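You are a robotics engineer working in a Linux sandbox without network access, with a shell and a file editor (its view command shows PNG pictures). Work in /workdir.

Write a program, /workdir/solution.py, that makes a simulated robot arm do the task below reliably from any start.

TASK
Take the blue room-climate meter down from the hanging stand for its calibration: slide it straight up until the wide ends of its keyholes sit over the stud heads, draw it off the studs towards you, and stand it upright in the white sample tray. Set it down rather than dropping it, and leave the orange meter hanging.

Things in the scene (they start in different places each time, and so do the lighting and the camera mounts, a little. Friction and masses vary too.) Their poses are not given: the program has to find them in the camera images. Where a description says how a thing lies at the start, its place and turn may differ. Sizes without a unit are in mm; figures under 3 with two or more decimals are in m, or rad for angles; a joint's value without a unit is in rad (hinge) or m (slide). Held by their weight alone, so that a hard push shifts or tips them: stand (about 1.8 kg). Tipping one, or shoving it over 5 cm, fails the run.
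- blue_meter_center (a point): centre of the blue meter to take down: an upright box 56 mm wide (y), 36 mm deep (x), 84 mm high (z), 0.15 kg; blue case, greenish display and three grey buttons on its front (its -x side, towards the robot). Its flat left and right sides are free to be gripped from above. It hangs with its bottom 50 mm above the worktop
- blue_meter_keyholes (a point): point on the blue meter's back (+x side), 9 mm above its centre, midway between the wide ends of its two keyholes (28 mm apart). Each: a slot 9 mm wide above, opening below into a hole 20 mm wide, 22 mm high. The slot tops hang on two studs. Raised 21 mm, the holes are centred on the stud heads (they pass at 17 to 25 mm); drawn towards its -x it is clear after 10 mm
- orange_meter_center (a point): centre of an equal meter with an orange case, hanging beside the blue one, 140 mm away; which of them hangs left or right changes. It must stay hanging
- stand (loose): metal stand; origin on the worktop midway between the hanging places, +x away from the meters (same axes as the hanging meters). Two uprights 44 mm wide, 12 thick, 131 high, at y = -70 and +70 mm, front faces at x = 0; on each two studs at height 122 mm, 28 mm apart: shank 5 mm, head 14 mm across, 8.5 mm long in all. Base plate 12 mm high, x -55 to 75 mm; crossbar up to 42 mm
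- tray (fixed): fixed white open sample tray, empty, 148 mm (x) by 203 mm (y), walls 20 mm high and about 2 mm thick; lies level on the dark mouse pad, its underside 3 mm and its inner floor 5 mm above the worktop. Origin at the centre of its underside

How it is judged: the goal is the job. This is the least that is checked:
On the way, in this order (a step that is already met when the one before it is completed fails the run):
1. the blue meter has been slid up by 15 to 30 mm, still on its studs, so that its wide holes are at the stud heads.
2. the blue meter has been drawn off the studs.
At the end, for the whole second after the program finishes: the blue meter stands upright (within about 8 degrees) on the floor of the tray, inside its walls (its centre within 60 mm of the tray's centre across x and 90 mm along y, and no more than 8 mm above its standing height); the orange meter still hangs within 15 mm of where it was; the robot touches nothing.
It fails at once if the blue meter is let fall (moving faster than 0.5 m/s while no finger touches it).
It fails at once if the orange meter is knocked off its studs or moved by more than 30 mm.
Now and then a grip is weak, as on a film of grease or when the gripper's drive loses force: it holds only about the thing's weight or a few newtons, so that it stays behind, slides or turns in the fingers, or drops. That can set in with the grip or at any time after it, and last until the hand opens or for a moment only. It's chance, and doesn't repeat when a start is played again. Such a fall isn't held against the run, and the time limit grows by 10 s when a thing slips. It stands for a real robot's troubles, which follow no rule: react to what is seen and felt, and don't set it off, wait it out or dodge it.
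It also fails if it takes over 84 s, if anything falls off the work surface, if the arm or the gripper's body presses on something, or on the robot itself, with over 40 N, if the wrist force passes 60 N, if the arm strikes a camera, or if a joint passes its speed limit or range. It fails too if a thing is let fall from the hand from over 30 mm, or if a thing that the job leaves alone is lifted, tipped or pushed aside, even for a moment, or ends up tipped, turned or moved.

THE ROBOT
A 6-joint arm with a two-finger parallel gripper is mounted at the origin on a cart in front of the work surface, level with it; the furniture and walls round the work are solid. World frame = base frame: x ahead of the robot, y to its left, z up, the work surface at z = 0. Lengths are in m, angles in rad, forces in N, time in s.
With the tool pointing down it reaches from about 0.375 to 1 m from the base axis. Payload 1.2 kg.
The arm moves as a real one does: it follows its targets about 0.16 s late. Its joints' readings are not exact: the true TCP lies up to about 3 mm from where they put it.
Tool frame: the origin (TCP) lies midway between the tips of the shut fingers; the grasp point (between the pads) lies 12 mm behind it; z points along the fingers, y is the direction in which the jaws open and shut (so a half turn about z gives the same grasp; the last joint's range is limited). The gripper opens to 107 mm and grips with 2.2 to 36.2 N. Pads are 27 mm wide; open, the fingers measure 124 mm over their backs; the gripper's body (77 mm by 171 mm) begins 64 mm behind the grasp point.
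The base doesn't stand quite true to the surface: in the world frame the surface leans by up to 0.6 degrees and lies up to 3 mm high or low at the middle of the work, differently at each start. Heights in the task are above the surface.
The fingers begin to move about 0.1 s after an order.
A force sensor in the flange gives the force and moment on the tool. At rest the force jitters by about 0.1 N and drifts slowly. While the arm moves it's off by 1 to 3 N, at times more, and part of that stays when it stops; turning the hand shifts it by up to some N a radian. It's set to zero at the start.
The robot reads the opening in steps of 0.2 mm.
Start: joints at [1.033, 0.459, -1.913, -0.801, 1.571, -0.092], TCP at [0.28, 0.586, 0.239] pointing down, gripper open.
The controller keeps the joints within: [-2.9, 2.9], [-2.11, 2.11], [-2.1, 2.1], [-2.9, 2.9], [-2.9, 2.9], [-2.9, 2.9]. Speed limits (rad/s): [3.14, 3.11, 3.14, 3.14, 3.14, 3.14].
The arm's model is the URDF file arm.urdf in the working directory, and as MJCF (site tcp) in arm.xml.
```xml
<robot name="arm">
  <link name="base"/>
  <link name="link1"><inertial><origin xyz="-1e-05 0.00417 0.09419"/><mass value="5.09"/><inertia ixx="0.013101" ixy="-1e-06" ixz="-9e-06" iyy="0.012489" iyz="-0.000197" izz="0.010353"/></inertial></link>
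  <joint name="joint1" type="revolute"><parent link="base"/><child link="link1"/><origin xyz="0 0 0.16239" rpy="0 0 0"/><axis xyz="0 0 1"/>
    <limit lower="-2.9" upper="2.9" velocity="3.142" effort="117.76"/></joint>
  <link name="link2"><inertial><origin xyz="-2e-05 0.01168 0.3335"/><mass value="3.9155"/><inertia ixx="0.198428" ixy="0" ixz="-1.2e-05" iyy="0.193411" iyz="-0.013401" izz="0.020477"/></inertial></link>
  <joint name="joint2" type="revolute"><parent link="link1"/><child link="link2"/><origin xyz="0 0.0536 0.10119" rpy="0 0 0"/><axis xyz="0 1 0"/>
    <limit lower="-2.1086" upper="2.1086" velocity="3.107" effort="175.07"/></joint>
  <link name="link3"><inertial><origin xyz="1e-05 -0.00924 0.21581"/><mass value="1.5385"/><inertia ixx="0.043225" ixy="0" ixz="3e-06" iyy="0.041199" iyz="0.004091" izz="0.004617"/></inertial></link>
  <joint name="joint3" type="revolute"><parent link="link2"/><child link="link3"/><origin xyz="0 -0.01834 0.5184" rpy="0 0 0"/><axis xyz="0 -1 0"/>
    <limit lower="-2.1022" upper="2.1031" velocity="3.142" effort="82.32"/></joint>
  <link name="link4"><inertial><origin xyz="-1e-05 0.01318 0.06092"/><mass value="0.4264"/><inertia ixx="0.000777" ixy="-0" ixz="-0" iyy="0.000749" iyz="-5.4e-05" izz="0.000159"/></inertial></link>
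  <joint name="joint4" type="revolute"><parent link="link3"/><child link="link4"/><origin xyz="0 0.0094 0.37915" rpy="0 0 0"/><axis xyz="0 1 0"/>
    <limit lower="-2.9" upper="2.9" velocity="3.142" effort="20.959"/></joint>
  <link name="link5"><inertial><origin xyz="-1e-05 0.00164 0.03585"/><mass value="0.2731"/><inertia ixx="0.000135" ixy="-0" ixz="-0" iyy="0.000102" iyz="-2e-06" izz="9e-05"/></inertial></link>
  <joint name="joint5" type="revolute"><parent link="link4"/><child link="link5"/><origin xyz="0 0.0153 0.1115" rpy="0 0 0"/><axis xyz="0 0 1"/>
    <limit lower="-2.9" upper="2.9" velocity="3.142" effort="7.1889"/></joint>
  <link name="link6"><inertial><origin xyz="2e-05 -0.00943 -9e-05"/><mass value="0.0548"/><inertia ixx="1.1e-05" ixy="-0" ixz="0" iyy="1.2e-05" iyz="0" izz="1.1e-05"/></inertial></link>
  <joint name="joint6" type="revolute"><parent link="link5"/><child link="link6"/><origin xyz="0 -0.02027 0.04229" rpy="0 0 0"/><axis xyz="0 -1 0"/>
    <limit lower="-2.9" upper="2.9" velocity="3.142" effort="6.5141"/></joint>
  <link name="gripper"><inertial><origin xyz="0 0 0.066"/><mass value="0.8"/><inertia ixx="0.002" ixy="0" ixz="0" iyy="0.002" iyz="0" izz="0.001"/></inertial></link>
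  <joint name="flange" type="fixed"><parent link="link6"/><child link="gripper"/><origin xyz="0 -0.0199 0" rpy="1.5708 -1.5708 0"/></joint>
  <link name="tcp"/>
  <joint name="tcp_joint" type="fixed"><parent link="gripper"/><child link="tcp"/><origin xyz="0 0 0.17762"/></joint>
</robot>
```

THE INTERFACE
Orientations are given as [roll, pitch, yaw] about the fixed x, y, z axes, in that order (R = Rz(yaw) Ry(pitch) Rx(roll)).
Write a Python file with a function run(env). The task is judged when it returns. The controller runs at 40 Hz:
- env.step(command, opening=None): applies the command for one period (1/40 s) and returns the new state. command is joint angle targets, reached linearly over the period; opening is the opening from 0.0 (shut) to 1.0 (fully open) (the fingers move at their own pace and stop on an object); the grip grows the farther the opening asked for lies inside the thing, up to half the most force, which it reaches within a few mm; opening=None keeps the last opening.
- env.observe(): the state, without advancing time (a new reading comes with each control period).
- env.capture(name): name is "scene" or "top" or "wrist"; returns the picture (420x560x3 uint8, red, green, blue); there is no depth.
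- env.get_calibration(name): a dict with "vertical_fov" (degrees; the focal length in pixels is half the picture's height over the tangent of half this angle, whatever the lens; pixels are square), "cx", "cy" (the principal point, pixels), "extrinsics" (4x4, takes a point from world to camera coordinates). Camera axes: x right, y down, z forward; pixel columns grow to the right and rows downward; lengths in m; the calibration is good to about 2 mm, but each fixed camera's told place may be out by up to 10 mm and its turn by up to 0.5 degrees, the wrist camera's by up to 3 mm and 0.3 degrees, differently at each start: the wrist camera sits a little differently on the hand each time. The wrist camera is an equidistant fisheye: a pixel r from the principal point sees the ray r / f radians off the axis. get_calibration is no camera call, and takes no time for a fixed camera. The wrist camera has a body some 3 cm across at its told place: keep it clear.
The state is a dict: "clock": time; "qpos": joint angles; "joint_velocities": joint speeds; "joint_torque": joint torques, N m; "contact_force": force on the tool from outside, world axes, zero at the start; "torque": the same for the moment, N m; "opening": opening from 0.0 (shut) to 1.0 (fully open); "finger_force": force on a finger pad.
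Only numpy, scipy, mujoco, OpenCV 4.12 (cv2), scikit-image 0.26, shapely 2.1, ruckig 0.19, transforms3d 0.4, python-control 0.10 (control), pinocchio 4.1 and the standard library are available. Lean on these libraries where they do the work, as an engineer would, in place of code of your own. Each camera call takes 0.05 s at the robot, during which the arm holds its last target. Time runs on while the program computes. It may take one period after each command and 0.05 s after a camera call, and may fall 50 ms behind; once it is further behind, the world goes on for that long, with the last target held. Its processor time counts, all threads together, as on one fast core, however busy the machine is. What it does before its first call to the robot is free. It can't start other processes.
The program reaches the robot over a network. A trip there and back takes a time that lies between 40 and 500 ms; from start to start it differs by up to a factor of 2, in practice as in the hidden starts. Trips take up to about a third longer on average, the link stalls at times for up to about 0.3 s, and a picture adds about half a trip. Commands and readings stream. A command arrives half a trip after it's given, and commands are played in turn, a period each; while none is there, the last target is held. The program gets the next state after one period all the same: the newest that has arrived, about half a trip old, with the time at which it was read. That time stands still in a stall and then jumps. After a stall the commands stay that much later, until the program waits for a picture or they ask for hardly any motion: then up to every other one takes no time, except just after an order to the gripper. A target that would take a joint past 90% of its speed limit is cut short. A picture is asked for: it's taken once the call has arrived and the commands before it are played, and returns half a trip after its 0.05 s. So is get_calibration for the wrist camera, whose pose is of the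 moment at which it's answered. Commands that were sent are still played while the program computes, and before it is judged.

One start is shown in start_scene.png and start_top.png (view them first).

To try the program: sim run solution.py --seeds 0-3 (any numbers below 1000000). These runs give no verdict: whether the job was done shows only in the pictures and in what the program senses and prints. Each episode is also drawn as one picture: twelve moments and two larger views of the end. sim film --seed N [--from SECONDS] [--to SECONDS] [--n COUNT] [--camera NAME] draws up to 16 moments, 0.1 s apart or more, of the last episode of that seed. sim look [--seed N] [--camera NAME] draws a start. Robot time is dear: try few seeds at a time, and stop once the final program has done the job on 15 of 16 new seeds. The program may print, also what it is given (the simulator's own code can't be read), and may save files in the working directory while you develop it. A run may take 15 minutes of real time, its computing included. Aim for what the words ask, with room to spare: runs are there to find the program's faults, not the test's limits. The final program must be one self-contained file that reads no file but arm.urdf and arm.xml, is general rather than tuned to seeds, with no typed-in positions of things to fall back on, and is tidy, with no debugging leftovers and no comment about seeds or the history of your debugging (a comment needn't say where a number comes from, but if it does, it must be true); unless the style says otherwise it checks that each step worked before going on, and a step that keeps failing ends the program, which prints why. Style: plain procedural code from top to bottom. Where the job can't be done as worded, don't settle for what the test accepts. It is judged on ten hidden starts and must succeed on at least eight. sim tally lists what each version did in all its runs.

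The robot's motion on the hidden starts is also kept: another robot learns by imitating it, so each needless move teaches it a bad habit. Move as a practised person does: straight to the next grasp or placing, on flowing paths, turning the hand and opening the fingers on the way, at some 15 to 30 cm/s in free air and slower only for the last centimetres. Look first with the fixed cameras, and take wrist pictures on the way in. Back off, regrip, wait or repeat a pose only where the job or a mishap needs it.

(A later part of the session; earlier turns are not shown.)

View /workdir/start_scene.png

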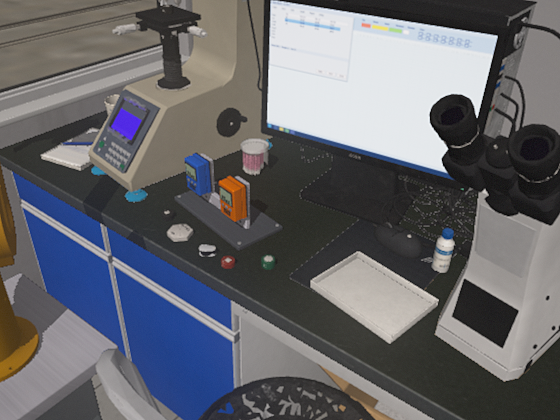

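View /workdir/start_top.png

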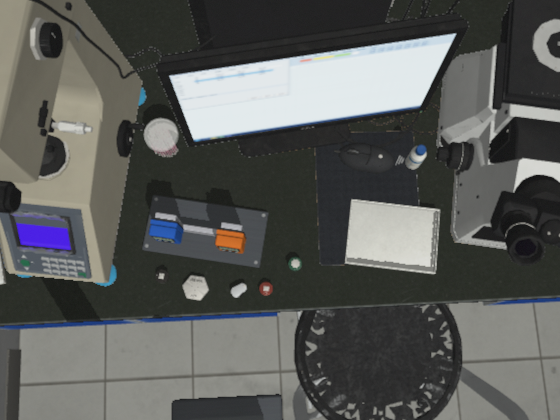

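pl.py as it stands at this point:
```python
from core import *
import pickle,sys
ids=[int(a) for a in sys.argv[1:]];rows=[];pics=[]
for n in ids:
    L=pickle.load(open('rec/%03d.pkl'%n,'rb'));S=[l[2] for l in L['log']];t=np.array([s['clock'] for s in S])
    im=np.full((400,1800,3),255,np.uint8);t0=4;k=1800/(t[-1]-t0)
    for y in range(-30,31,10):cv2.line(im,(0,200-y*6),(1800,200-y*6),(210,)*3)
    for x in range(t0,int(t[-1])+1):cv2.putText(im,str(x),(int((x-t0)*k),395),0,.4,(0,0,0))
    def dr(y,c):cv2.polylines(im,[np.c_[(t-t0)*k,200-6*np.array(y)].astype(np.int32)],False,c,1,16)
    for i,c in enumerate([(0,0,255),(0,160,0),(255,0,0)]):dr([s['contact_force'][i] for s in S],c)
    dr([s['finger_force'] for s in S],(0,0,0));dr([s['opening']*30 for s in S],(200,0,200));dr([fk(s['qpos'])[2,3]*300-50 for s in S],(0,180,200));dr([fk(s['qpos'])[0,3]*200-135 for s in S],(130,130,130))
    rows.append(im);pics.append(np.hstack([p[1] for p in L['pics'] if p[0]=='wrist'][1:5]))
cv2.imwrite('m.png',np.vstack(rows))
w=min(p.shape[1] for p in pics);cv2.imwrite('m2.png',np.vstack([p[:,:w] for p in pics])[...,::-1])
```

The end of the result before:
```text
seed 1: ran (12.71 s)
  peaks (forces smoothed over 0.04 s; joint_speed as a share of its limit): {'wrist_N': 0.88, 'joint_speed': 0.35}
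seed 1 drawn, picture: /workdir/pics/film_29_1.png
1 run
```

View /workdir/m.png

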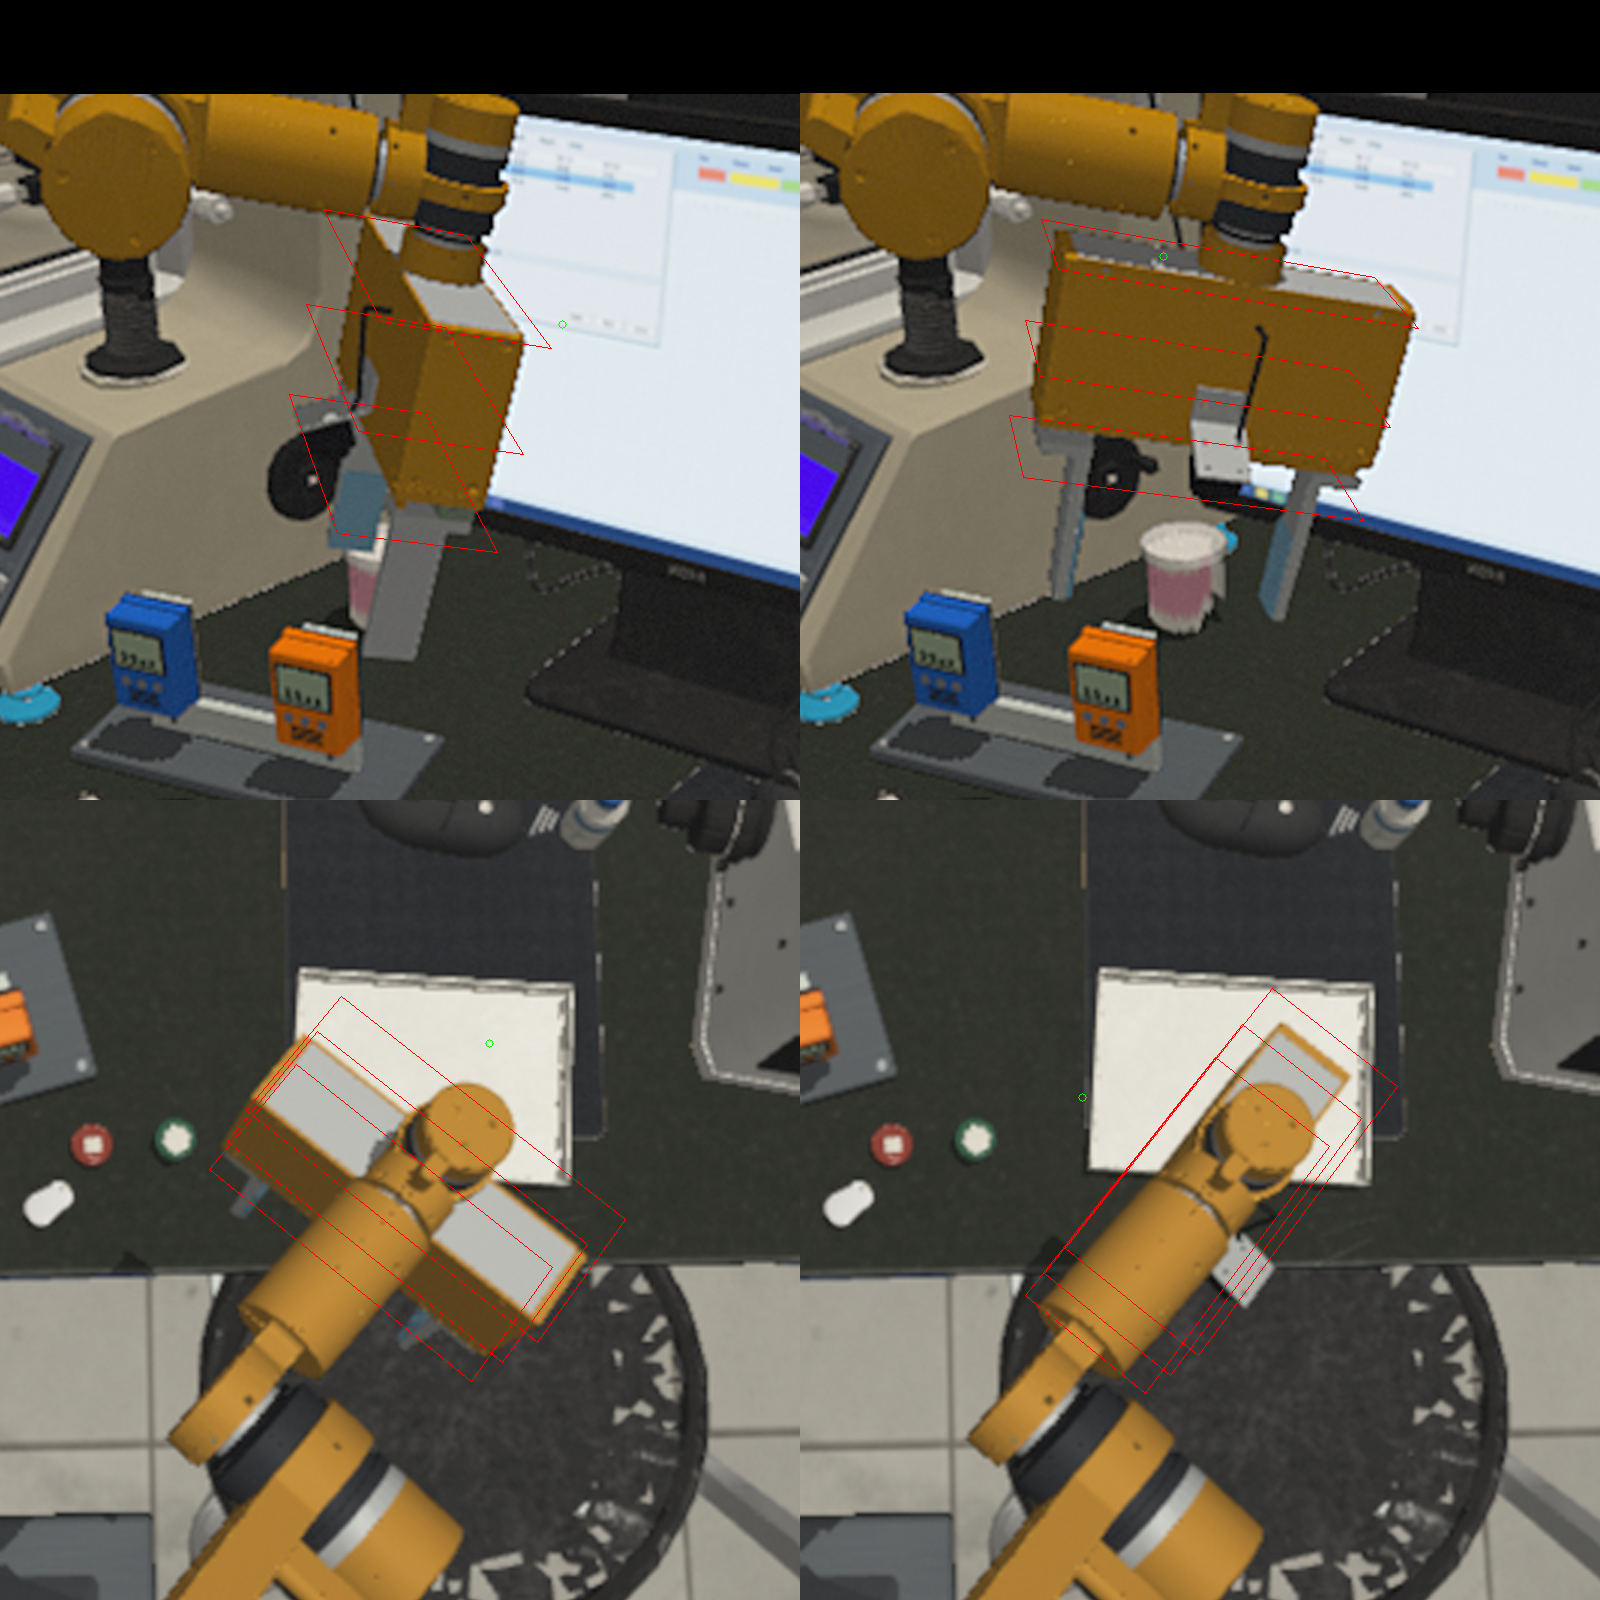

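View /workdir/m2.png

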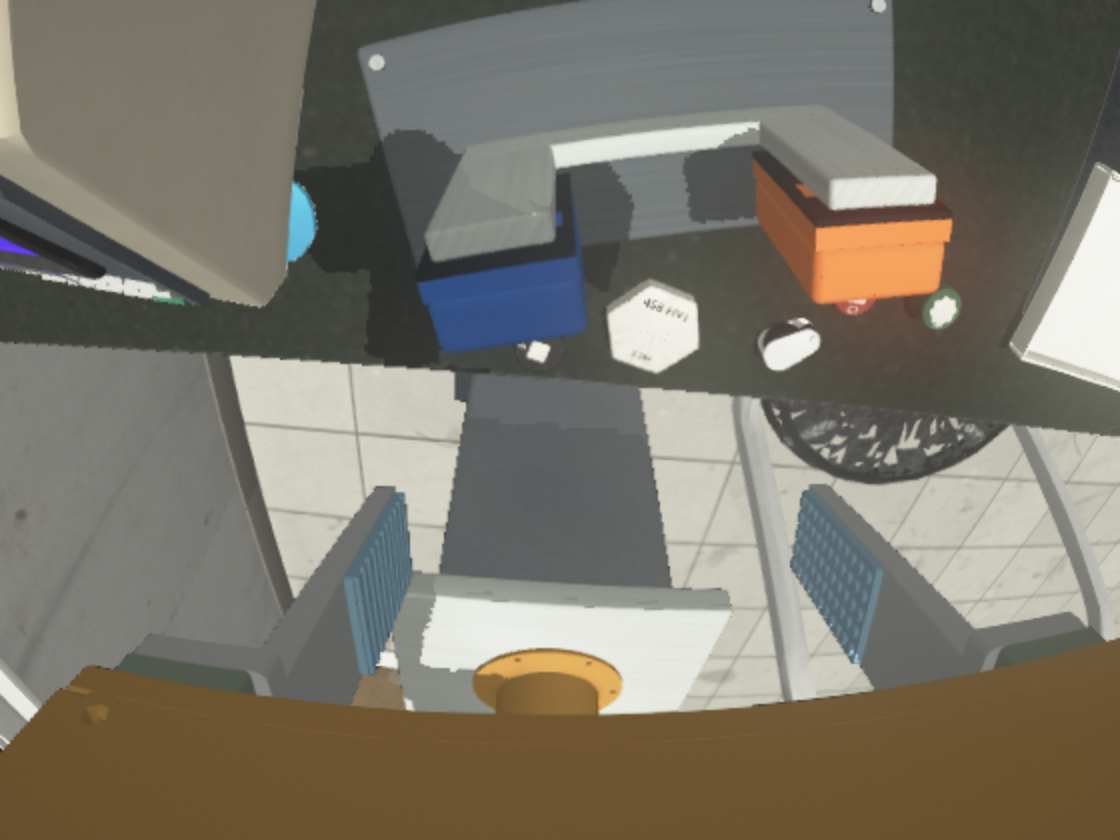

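```bash
cd /workdir; cat > solution.py <<'E'
"""Take the blue meter off its studs and stand it in the tray.

Poses are 4x4 matrices. A meter's frame sits at its centre, +x through its back, +z through its top.
The hand's frame is the tool frame moved to the grasp point. A "grip" is the hand's pose in the
meter's frame.
"""
from itertools import product

import cv2
import mujoco
import numpy as np
from scipy.ndimage import map_coordinates
from scipy.optimize import least_squares
from scipy.spatial import cKDTree
from scipy.spatial.transform import Rotation

cv2.setNumThreads(1)
MODEL = mujoco.MjModel.from_xml_path("arm.xml")
DATA = mujoco.MjData(MODEL)

# Robot
DT = 1 / 40
JAW_TRAVEL = 0.107
PAD_SETBACK = 0.012
ELBOW_LIMIT = -2.08
WRIST_LIMIT = 2.8
JOINT_SPEED = 1.1
# The hand keeps between these bounds over the bench, clear of the instruments round its edge.
FREE_X, FREE_Y = (0.40, 0.725), (-0.55, 0.17)
# Hand place and turn for the swing in: drawn in and low, under the instrument that overhangs the way.
GATE = (0.39, 0.16, 0.225), (np.pi, 0.68, 0.3)

# Things
HALF = np.array([0.018, 0.028, 0.042])
HANG_HEIGHT = 0.092
METER_SPACING = 0.14
TRAY_SIZE = np.array([0.148, 0.203])
TRAY_FLOOR = 0.005
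TRAY_RIM = 0.023

# Job
GRIP_ABOVE_CENTRE = 0.006
LIFT = 0.021
DRAW = 0.015
SLIP_ALLOWED = 0.002
TOUCH_FORCE = 4.5
HOVER = 0.045
ATTEMPTS = 4


# ---------------------------------------------------------------- geometry

def pose(xyz=(0, 0, 0), rpy=(0, 0, 0)):
    T = np.eye(4)
    T[:3, :3] = Rotation.from_euler("xyz", rpy).as_matrix()
    T[:3, 3] = xyz
    return T


def apply(T, points):
    return points @ T[:3, :3].T + T[:3, 3]


def raised(T, height):
    return pose((0, 0, height)) @ T


def turned(T, rotation_vector):
    """T turned on the spot about a world axis."""
    T = T.copy()
    T[:3, :3] = cv2.Rodrigues(np.array(rotation_vector, float))[0] @ T[:3, :3]
    return T


def azimuth(T):
    return np.arctan2(T[1, 3], T[0, 3])


def fk(q):
    DATA.qpos[:] = q
    mujoco.mj_kinematics(MODEL, DATA)
    T = np.eye(4)
    T[:3, :3] = DATA.site_xmat[0].reshape(3, 3)
    T[:3, 3] = DATA.site_xpos[0] - PAD_SETBACK * T[:3, 2]
    return T


def ik(hand):
    """Joint angles for a hand pose in the arm's starting posture, or None if it is out of reach."""
    twist = (azimuth(hand) - np.arctan2(hand[0, 1], -hand[1, 1]) + np.pi) % (2 * np.pi) - np.pi
    q = np.array([azimuth(hand), 0.5, -1.9, -0.8, np.pi / 2, twist])
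    J = np.zeros((6, 6))
    for _ in range(20):
        now = fk(q)
        error = np.r_[hand[:3, 3] - now[:3, 3], cv2.Rodrigues(hand[:3, :3] @ now[:3, :3].T)[0].ravel()]
        if np.abs(error).max() < 2e-5:
            return q if q[2] > ELBOW_LIMIT and np.abs(q[3:]).max() < WRIST_LIMIT and q[4] > 0.3 else None
        mujoco.mj_comPos(MODEL, DATA)
        mujoco.mj_jac(MODEL, DATA, J[:3], J[3:], now[:3, 3].copy(), MODEL.site_bodyid[0])
        q = q + np.clip(np.linalg.solve(J.T @ J + 1e-6 * np.eye(6), J.T @ error), -0.5, 0.5)
    return None


def reach(hand):
    """Joint angles for a hand pose, the hand leaning away from the base as far as the elbow needs."""
    axis = np.array([-np.sin(azimuth(hand)), np.cos(azimuth(hand)), 0])
    for lean in np.arange(0, 0.9, 0.02):
        q = ik(turned(hand, lean * axis))
        if q is not None:
            return q
    raise RuntimeError(f"the arm cannot reach {hand[:3, 3].round(3)}")


# ---------------------------------------------------------------- motion

def send(arm, q, gap=None):
    arm["q"] = q
    arm["state"] = arm["env"].step(q, None if gap is None else gap / JAW_TRAVEL)


def hold(arm, seconds, gap=None):
    for _ in range(round(seconds / DT)):
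        send(arm, arm["q"], gap)


def path(start, legs, blend):
    """Joint targets along legs of (joint angles, hand speed), rounded off over `blend` seconds."""
    times, knots = [0.0], [start]
    for q, speed in legs:
        length = np.linalg.norm(fk(q)[:3, 3] - fk(knots[-1])[:3, 3])
        times.append(times[-1] + max(length / speed, np.abs(q - knots[-1]).max() / JOINT_SPEED, DT))
        knots.append(q)
    window = np.hanning(round(blend / DT) + 2)[1:-1]
    t = np.arange(2 - len(window), times[-1] / DT + len(window)) * DT
    return np.transpose([np.convolve(np.interp(t, times, joint), window / window.sum(), "valid")
                         for joint in np.transpose(knots)])


def move(arm, legs, blend=0.5, gap=None, stop=None):
    """Follow the legs. Returns False if `stop(state)` ended the move early."""
    for q in path(arm["q"], legs, blend):
        send(arm, q, gap)
        if stop and stop(arm["state"]):
            return False
    return True


def hand_empty(state):
    return state["opening"] * JAW_TRAVEL < 0.028


def lower_until_touch(arm, hand, doubt):
    """Go down to a pose whose height is known to within `doubt`, creeping from there until it bears."""
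    free = arm["state"]["contact_force"][2]
    move(arm, [(reach(raised(hand, doubt)), 0.1), (reach(raised(hand, -doubt - 0.004)), 0.007)], 0.3,
         stop=lambda state: state["contact_force"][2] - free > TOUCH_FORCE or hand_empty(state))


# ---------------------------------------------------------------- top camera

def focal(cal):
    return 210 / np.tan(np.radians(cal["vertical_fov"]) / 2)


def in_colour_range(image, low, high):
    return cv2.inRange(cv2.cvtColor(image, cv2.COLOR_RGB2HSV), low, high)


def blue_mask(image):
    strong = cv2.inRange(cv2.subtract(image[..., 2], image[..., 0]), 32, 255)
    return in_colour_range(image, (104, 100, 0), (117, 255, 255)) & strong


def orange_mask(image):
    return in_colour_range(image, (6, 110, 30), (26, 255, 255))


def patches(mask, cal, height, min_pixels=100):
    """(centre, (short side, long side), yaw of the short side) of each patch lying over the bench."""
    camera = np.linalg.inv(cal["extrinsics"])
    found = []
    for contour in cv2.findContours(mask, cv2.RETR_EXTERNAL, cv2.CHAIN_APPROX_NONE)[0]:
        if cv2.contourArea(contour) < min_pixels:
            continue
        rays = np.c_[(contour[:, 0] - (cal["cx"], cal["cy"])) / focal(cal), np.ones(len(contour))]
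        rays = rays @ camera[:3, :3].T
        points = camera[:3, 3] + rays * (height - camera[2, 3]) / rays[:, 2:]
        (x, y), size, angle = cv2.minAreaRect(points[:, :2].astype(np.float32))
        yaw = np.radians((angle + 90 * np.argmin(size) + 90) % 180 - 90)
        if FREE_X[0] < x < FREE_X[1] + 0.03 and FREE_Y[0] < y < FREE_Y[1]:
            found.append((np.array([x, y]), np.sort(size), yaw))
    return found


def survey(env):
    """Rough places of the hanging meter, the tray and the small things on the bench."""
    image, cal = env.capture("top"), env.get_calibration("top")
    pairs = [(blue[0], orange[0]) for blue in patches(blue_mask(image), cal, 0.11)
             for orange in patches(orange_mask(image), cal, 0.11)
             if abs(np.linalg.norm(blue[0] - orange[0]) - METER_SPACING) < 0.02]
    if not pairs:
        raise RuntimeError("the two hanging meters are not in the top picture")
    blue, orange = min(pairs, key=lambda pair: abs(np.linalg.norm(pair[0] - pair[1]) - METER_SPACING))
    side = np.sign(blue[1] - orange[1])
    across = side * (blue - orange)

    whites = [patch for darkest in (140, 170, 110)
              for patch in patches(in_colour_range(image, (0, 0, darkest), (180, 60, 255)), cal, 0.02)]
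    tray = min(whites, key=lambda patch: np.abs(patch[1] - TRAY_SIZE).max(), default=None)
    if tray is None or np.abs(tray[1] - TRAY_SIZE).max() > 0.025:
        raise RuntimeError("the tray is not in the top picture")

    bright = patches(in_colour_range(image, (0, 0, 130), (180, 255, 255)), cal, 0.02, min_pixels=8)
    return {"hang": pose((*blue, HANG_HEIGHT), (0, 0, np.arctan2(-across[0], across[1]))),
            "side": side,
            "tray": pose((*tray[0], 0), (0, 0, tray[2])),
            "clutter": [(centre, size[1]) for centre, size, _ in bright if size[1] < 0.08],
            "blue_before": blue_mask(image),
            "top_error": np.zeros(3)}


# ---------------------------------------------------------------- wrist camera

# Corners of the blue case (the back plate is black), and the markings on its back and front as (y, z).
CASE = np.array([(x, y * (HALF[1] - inset), z * (HALF[2] - inset))
                 for x, inset in ((-0.0172, 0.001), (0.015, 0)) for y in (-1, 1) for z in (-1, 1)])
KEYHOLE = np.array([(-10, -2), (10, -2), (10, 20), (4.5, 20), (4.5, 32.5),
                    (-4.5, 32.5), (-4.5, 20), (-10, 20)]) / 1000
DISPLAY = np.array([(-22, 3), (22, 3), (22, 33), (-22, 33)]) / 1000


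def fisheye(points, cal):
    r = np.hypot(points[..., 0], points[..., 1]) + 1e-12
    scale = focal(cal) * np.arctan2(r, points[..., 2]) / r
    return points[..., :2] * scale[..., None] + (cal["cx"], cal["cy"])


def centre_camera(arm, image):
    """Shift the camera's told place sideways until it sees the open pads evenly about the hand's axis."""
    x, y = np.meshgrid(np.linspace(-0.008, 0.008, 30), np.arange(-0.006, 0.006, 0.0002), indexing="ij")
    edges = []
    for side in (1, -1):
        strip = np.stack([x, side * JAW_TRAVEL / 2 + y, np.full_like(x, PAD_SETBACK)], -1)
        pixels = fisheye(apply(np.linalg.inv(arm["mount"]), strip), arm["cal"]).astype(np.float32)
        pad = in_colour_range(cv2.remap(image, pixels, None, cv2.INTER_LINEAR), (93, 40, 30), (105, 135, 255))
        rise = side * np.convolve(pad.mean(0) / 255, np.repeat([1, -1], 7) / 7, "valid")
        if rise.max() > 0.4:
            edges.append(y[0, 6 + np.argmax(rise)] + 0.0001)
    if len(edges) == 2 and abs(edges[0] - edges[1]) < 0.005:
        arm["mount"] = pose((0, -np.mean(edges), 0)) @ arm["mount"]


def look(arm):
    """Take a wrist picture and prepare it for fitting the meter's outline."""
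    image = arm["env"].capture("wrist")
    arm["state"] = arm["env"].observe()
    mask = cv2.morphologyEx(blue_mask(image), cv2.MORPH_OPEN, np.ones((3, 3)))
    distance = cv2.distanceTransform(~mask, cv2.DIST_L2, 5) - cv2.distanceTransform(mask, cv2.DIST_L2, 5)
    hidden = cv2.dilate(orange_mask(image), np.ones((9, 9)))
    border = cv2.morphologyEx(mask, cv2.MORPH_GRADIENT, np.ones((2, 2))) & ~hidden
    return {"image": image, "mask": mask, "hidden": hidden, "hand": fk(arm["state"]["qpos"]),
            "distance": cv2.GaussianBlur(np.clip(distance - 0.5 * np.sign(distance), -99, 99), (0, 0), 0.8),
            "border": np.argwhere(border)[::2, ::-1]}


def outline(eye):
    """Points along the borders of the blue colour on a meter seen from `eye` (in the meter's frame)."""
    facing = {}
    for axis, end in product(range(3), (0, 1)):
        ray = eye - CASE.reshape(2, 2, 2, 3).take(end, axis).mean((0, 1))
        facing[axis, end] = (2 * end - 1) * ray[axis] > 0.06 * np.linalg.norm(ray)
    blue = {**facing, (0, 1): False}
    lines = []
    for i, corner in enumerate(product((0, 1), repeat=3)):
        for axis in range(3):
            one, other = [blue[k, corner[k]] for k in range(3) if k != axis]
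            if corner[axis] == 0 and one != other:
                lines.append((CASE[i], CASE[i + (4 >> axis)]))
    marks = [(-HALF[0], DISPLAY)] * int(facing[0, 0])
    marks += [(0.0165, KEYHOLE + (y, 0)) for y in (-0.014, 0.014) if facing[0, 1]]
    for x, polygon in marks:
        corners = np.c_[np.full(len(polygon), x), polygon]
        lines += zip(corners, np.roll(corners, 1, 0))
    return np.vstack([np.linspace(a, b, int(np.linalg.norm(a - b) / 0.0015) + 2)[1:-1] for a, b in lines]
                     or [CASE])


def nudged(T, step):
    """T moved along (mm) and turned about (1/30 rad) its own axes."""
    change = np.eye(4)
    change[:3, :3] = cv2.Rodrigues(step[3:] / 30)[0]
    change[:3, 3] = step[:3] / 1000
    return T @ change


def fit(arm, view, meter, free, scales=(5, 1)):
    """Fit the `free` ones of a meter's six freedoms to a view. Returns its pose and a score from 0 to 1."""
    to_camera = np.linalg.inv(view["hand"] @ arm["mount"])
    basis = np.eye(6)[:, free]

    def pixels(T):
        return fisheye(apply(to_camera @ T, points), arm["cal"])

    def misses(step):
        where = pixels(nudged(meter, basis @ step)).T[::-1]
        return map_coordinates(view["distance"], where, output=float, order=1, mode="nearest")

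    for scale in scales:
        points = outline(np.linalg.inv(to_camera @ meter)[:3, 3])
        points = points[map_coordinates(view["hidden"], pixels(meter).T[::-1], order=0, cval=255) == 0]
        if len(points) < 20 or len(view["border"]) < 20:
            return meter, 0.0
        result = least_squares(misses, np.zeros(len(free)), loss="cauchy", f_scale=scale,
                               max_nfev=10, xtol=1e-3, ftol=1e-3)
        meter = nudged(meter, basis @ result.x)
    explained = cKDTree(pixels(meter)).query(view["border"])[0] < 3
    return meter, np.mean(np.abs(result.fun) < 2) * np.mean(explained)


def best_fit(arm, view, guesses, free):
    return max((fit(arm, view, guess, free) for guess in guesses), key=lambda result: result[1])


def find_upright(arm, view, guess):
    """Pose and score of an upright meter within a few cm of the guess, starting from its top face."""
    x, y = np.mgrid[-60:61, -70:71] / 1000
    to_camera = np.linalg.inv(view["hand"] @ arm["mount"])
    pixels = fisheye(apply(to_camera @ guess, np.stack([x, y, np.full_like(x, HALF[2])], -1)), arm["cal"])
    plan = cv2.remap(view["mask"], pixels.astype(np.float32), None, cv2.INTER_LINEAR)
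    top = np.argmax(cv2.GaussianBlur(cv2.blur(plan.astype(np.float32), (56, 32)), (0, 0), 2))
    return fit(arm, view, guess @ pose((x.flat[top], y.flat[top], 0)), [0, 1, 2, 5])
#RECOVER

# ---------------------------------------------------------------- the job

def hanging_grip(arm, meter):
    """A grip on the meter's sides that leans no more than the elbow needs to draw it off."""
    for pitch in np.arange(-0.2, 0.8, 0.02):
        grip = pose((0, 0, GRIP_ABOVE_CENTRE), (np.pi, pitch, 0))
        reachable = all(ik(meter @ pose(step) @ grip) is not None for step in ((0, 0, 0), (-DRAW, 0, LIFT)))
        # Leaning a little outwards suits the tray, as long as the camera has room for it.
        if reachable and (pitch > 0.1 or (meter @ grip @ arm["mount"])[0, 3] > FREE_X[1] - 0.025):
            return grip
    raise RuntimeError("the hanging meter is out of reach")


def tray_spot(scene, grip):
    """Where the meter is to stand: near the tray's centre, farther out if the elbow needs it."""
    for shift in np.arange(-0.01, 0.051, 0.01):
        place = apply(scene["tray"], np.array([0.6 * shift, -shift, TRAY_FLOOR + HALF[2]]))
        if ik(raised(pose(place), -0.01) @ grip) is not None:
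            break
    return pose(place)


def approach(arm, scene):
    """Swing in above the hanging meter, find it closely, and correct the survey by what is seen."""
    rough = scene["hang"]
    above = rough @ pose((-0.015, 0, 0.088)) @ hanging_grip(arm, rough)
    move(arm, [(reach(pose(*GATE)), 0.3), (reach(above), 0.25)], 0.7, gap=JAW_TRAVEL)
    hold(arm, 0.15)
    view = look(arm)
    centre_camera(arm, view["image"])
    meter, score = find_upright(arm, view, rough)
    if score < 0.2 or abs(meter[2, 3] - HANG_HEIGHT) > 0.012:
        raise RuntimeError("the wrist camera does not find the hanging meter")
    scene["top_error"] = meter[:3, 3] - rough[:3, 3]
    scene["tray"] = pose(scene["top_error"]) @ scene["tray"]
    scene["hang"] = meter
    return meter


def close_on(arm, width):
    """Shut the fingers and take a picture meanwhile. Returns it, or None if they hold no such width."""
    hold(arm, 0.35, gap=0)
    view = look(arm)
    return view if abs(arm["state"]["opening"] * JAW_TRAVEL - width) < 0.006 else None


def slide_up(arm, meter, grip):
    """Grip the hanging meter and raise its wide holes to the studs, regripping if it stays behind."""
    for _ in range(ATTEMPTS):
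        view = close_on(arm, 2 * HALF[1])
        if view is None:
            print("The fingers missed the meter.")
            return False
        before = np.linalg.inv(view["hand"]) @ fit(arm, view, view["hand"] @ np.linalg.inv(grip), [1, 2])[0]
        move(arm, [(reach(meter @ pose((0, 0, LIFT)) @ grip), 0.06)], 0.3)
        hold(arm, 0.1)
        view = look(arm)
        expected = view["hand"] @ before
        seen, _ = best_fit(arm, view, [raised(expected, -drop) for drop in np.linspace(0, LIFT, 4)], [2])
        slip = expected[2, 3] - seen[2, 3]
        if hand_empty(arm["state"]):
            print("The meter slipped out of the fingers.")
            return False
        if abs(slip) < SLIP_ALLOWED:
            return True
        print(f"The meter stayed {slip * 1000:.0f} mm behind: hanging it back for a new grip.")
        if slip < LIFT - 0.003:
            lower_until_touch(arm, raised(meter @ grip, max(slip, 0)), 0.003)
        hold(arm, 0.3, gap=0.08)
        move(arm, [(reach(meter @ grip), 0.06)], 0.3)
    raise RuntimeError("the meter keeps slipping as it is slid up")


def take_down(arm, scene, meter):
    """From above the hanging meter to above the tray. Returns (grip, spot), or None after a mishap."""
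    grip = hanging_grip(arm, meter)
    spot = tray_spot(scene, grip)

    def at(x, y, z):
        return reach(meter @ pose((x, y, z)) @ grip)

    move(arm, [(at(-0.008, 0, 0.055), 0.15), (at(0, 0, 0.012), 0.15), (at(0, 0, 0), 0.06)], 0.4, gap=0.09)
    free = arm["state"]["contact_force"].copy()
    # Out in front of the stand, and past the orange meter if that hangs in the way.
    passing = [(-0.062, -0.05), (-0.062, -0.14), (-0.062, -0.2)] if scene["side"] > 0 else [(-0.045, -0.05)]
    legs = [(at(-DRAW, 0, LIFT), 0.025), (at(-0.035, 0, LIFT), 0.12)]
    legs += [(at(x, y, LIFT), 0.22) for x, y in passing]
    legs += [(reach(spot @ pose((0, 0.04, HOVER + 0.015)) @ grip), 0.22), (reach(raised(spot, HOVER) @ grip), 0.15)]
    if not slide_up(arm, meter, grip):
        return None

    def snagged(state):
        near_studs = np.linalg.norm(fk(state["qpos"])[:2, 3] - meter[:2, 3]) < DRAW + 0.005
        return near_studs and (state["contact_force"] - free) @ meter[:3, 0] > TOUCH_FORCE

    if move(arm, legs, stop=lambda state: hand_empty(state) or snagged(state)):
        return grip, spot
    if hand_empty(arm["state"]):
        print("The meter slipped out of the fingers.")
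    else:
        print("The meter caught on its studs: hanging it back.")
        move(arm, [(at(0, 0, LIFT), 0.05)], 0.3)
        hold(arm, 0.5)
        lower_until_touch(arm, raised(meter @ grip, LIFT / 2), LIFT / 2 - 0.002)
    return None


def set_down(arm, grip, spot):
    """Check how the meter sits in the fingers, then lower it onto the spot until the tray bears it."""
    view = look(arm)
    if hand_empty(arm["state"]):
        print("The meter slipped out of the fingers.")
        return
    expected = view["hand"] @ np.linalg.inv(grip)
    jaw = np.argmax(np.abs(grip[:3, 1]))
    free = [axis for axis in range(3) if axis != jaw] + [3 + jaw]
    seen, score = fit(arm, view, expected, free)
    if score < 0.5:
        seen, score = best_fit(arm, view, [turned(raised(expected, -drop), turn * view["hand"][:3, 1])
                                           for drop in (0, 0.01, 0.02, 0.03, 0.04) for turn in (0, -0.3, 0.3)], free)
    change = np.linalg.inv(expected) @ seen
    slid, swung = np.linalg.norm(change[:3, 3]), Rotation.from_matrix(change[:3, :3]).magnitude()
    doubt = 0.005
    if score < 0.25:
        print("The meter's place in the fingers is unclear: feeling for the tray.")
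        doubt = HOVER - 0.015
    elif slid > 0.004 or swung > 0.08:
        print(f"The meter slid {slid * 1000:.0f} mm and turned {np.degrees(swung):.0f} degrees in the fingers.")
        grip, doubt = np.linalg.inv(seen) @ view["hand"], 0.009
    lower_until_touch(arm, spot @ grip, doubt)


def let_go(arm):
    """Open the fingers and rise clear of the meter."""
    hold(arm, 0.25, gap=0.09)
    move(arm, [(reach(raised(fk(arm["q"]), 0.09)), 0.18)], 0.4)
    hold(arm, 0.15)


def stands_in_tray(scene, meter):
    x, y, z = apply(np.linalg.inv(scene["tray"]), meter[:3, 3])
    return meter[2, 2] > 0.98 and abs(x) < 0.052 and abs(y) < 0.075 and abs(z - TRAY_FLOOR - HALF[2]) < 0.01


def do_job(env):
    scene = survey(env)
    cal = env.get_calibration("wrist")
    state = env.observe()
    arm = {"env": env, "state": state, "q": np.array(state["qpos"]), "cal": cal,
           "mount": np.linalg.inv(cal["extrinsics"] @ fk(state["qpos"]))}
    meter = approach(arm, scene)
    for _ in range(ATTEMPTS):
        hanging = meter[2, 3] > scene["hang"][2, 3] - 0.012
        carried = take_down(arm, scene, meter) if hanging else pick_up(arm, scene, meter)
        if carried:
            set_down(arm, *carried)
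        let_go(arm)
        meter = locate(arm, scene, carried[1] if carried else scene["hang"])
        if stands_in_tray(scene, meter):
            return
    raise RuntimeError(f"the meter is not standing in the tray after {ATTEMPTS} attempts")


def run(env):
    try:
        do_job(env)
        print("The blue meter stands in the tray.")
    except RuntimeError as reason:
        print(f"Stopped: {reason}.")
E
cat > v12.py <<'E'
from solution import *
import pickle,sys,time
np.set_printoptions(precision=2,suppress=True)
class E:
    def __init__(s,im,st):s.im,s.st=im,st
    def capture(s,n):return s.im
    def observe(s):return s.st
    def get_calibration(s,n):return L['cal'][n]
for n in range(4):
    L=pickle.load(open('rec/%03d.pkl'%n,'rb'));P=L['pics'];sc=survey(E(P[0][1],0));cal=L['cal']['wrist']
    arm=dict(cal=cal,mount=np.linalg.inv(cal['extrinsics']@fk(L['q0'])))
    def V(i):arm['env']=E(P[i][1],P[i][2]);return look(arm)
    t=time.time();v=V(1);centre_camera(arm,v['image']);M,s=find_upright(arm,v,sc['hang']);print(n,M[:3,3]*1000,s,time.time()-t,len(sc['clutter']))
    v=V(2);G=np.linalg.inv(M)@v['hand'];T,s=fit(arm,v,M,[1,2]);print(' grasp',(np.linalg.inv(M)@T)[:3,3]*1000,s);B=np.linalg.inv(v['hand'])@T
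    t=time.time();v=V(3);e=v['hand']@B;print(' lift',[( (np.linalg.inv(e)@T)[2,3].round(4)*1000,round(s,2)) for T,s in [fit(arm,v,raised(e,-d),[2]) for d in np.linspace(0,LIFT,4)]],time.time()-t)
    v=V(4);e=v['hand']@np.linalg.inv(G);T,s=fit(arm,v,e,[0,2,4]);c=np.linalg.inv(e)@T;print(' tray',c[:3,3]*1000,np.degrees(c[0,2]),s)
    v=V(5);T,s=find_upright(arm,v,raised(T,-.03));print(' end',T[:3,3]*1000,s)
E
python3 v12.py
```

```text
0 [ 494.4  -122.04    0.2 ] 0.14672436083480647 0.024248600006103516 10
 grasp [ 0.   -1.53 63.67] 0.01761006289308176
 lift [(np.float64(9.700000000000001), np.float64(0.06)), (np.float64(-4.7), np.float64(0.04)), (np.float64(-13.799999999999999), np.float64(0.06)), (np.float64(-13.799999999999999), np.float64(0.06))] 0.022935152053833008
 tray [-75.76  -0.   -40.73] 48.323746050947655 0.09391304347826088
 end [ 383.73 -455.99  -83.91] 0.06012101280783115
1 [523.69 -75.33  13.17] 0.19112122936824133 0.014669656753540039 10
 grasp [ 0.   33.29 14.53] 0.049519436378778675
 lift [(np.float64(0.1), np.float64(0.05)), (np.float64(0.1), np.float64(0.05)), (np.float64(0.1), np.float64(0.05)), (np.float64(4.7), np.float64(0.02))] 0.024089813232421875
 tray [ 8.05  0.   29.17] 19.251460412050886 0.17678652478692825
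 end [ 429.98 -435.71  -15.74] 0.16955354547475332
2 [574.05  71.96  20.22] 0.1947021076001338 0.01660633087158203 11
 grasp [ 0.   16.52 -7.93] 0.04074962286775229
 lift [(np.float64(-1.1), np.float64(0.03)), (np.float64(-1.1), np.float64(0.03)), (np.float64(-1.1), np.float64(0.03)), (np.float64(-1.1), np.float64(0.03))] 0.026332855224609375
 tray [-12.6  -0.  -14.7] 12.358516944931548 0.1446215139442231
 end [ 465.76 -387.39   -4.53] 0.21805734807249874
3 [510.33  62.98  90.97] 0.45749934394159886 0.014014959335327148 11
 grasp [ 0.   -0.29  2.6 ] 0.19206518576001552
 lift [(np.float64(-0.3), np.float64(0.14)), (np.float64(-0.3), np.float64(0.14)), (np.float64(-0.3), np.float64(0.14)), (np.float64(-23.7), np.float64(0.04))] 0.02177882194519043
 tray [12.81 -0.   12.12] 15.476152167577371 0.18529411764705883
 end [ 511.85 -370.69   50.24] 0.46428176184152287
```

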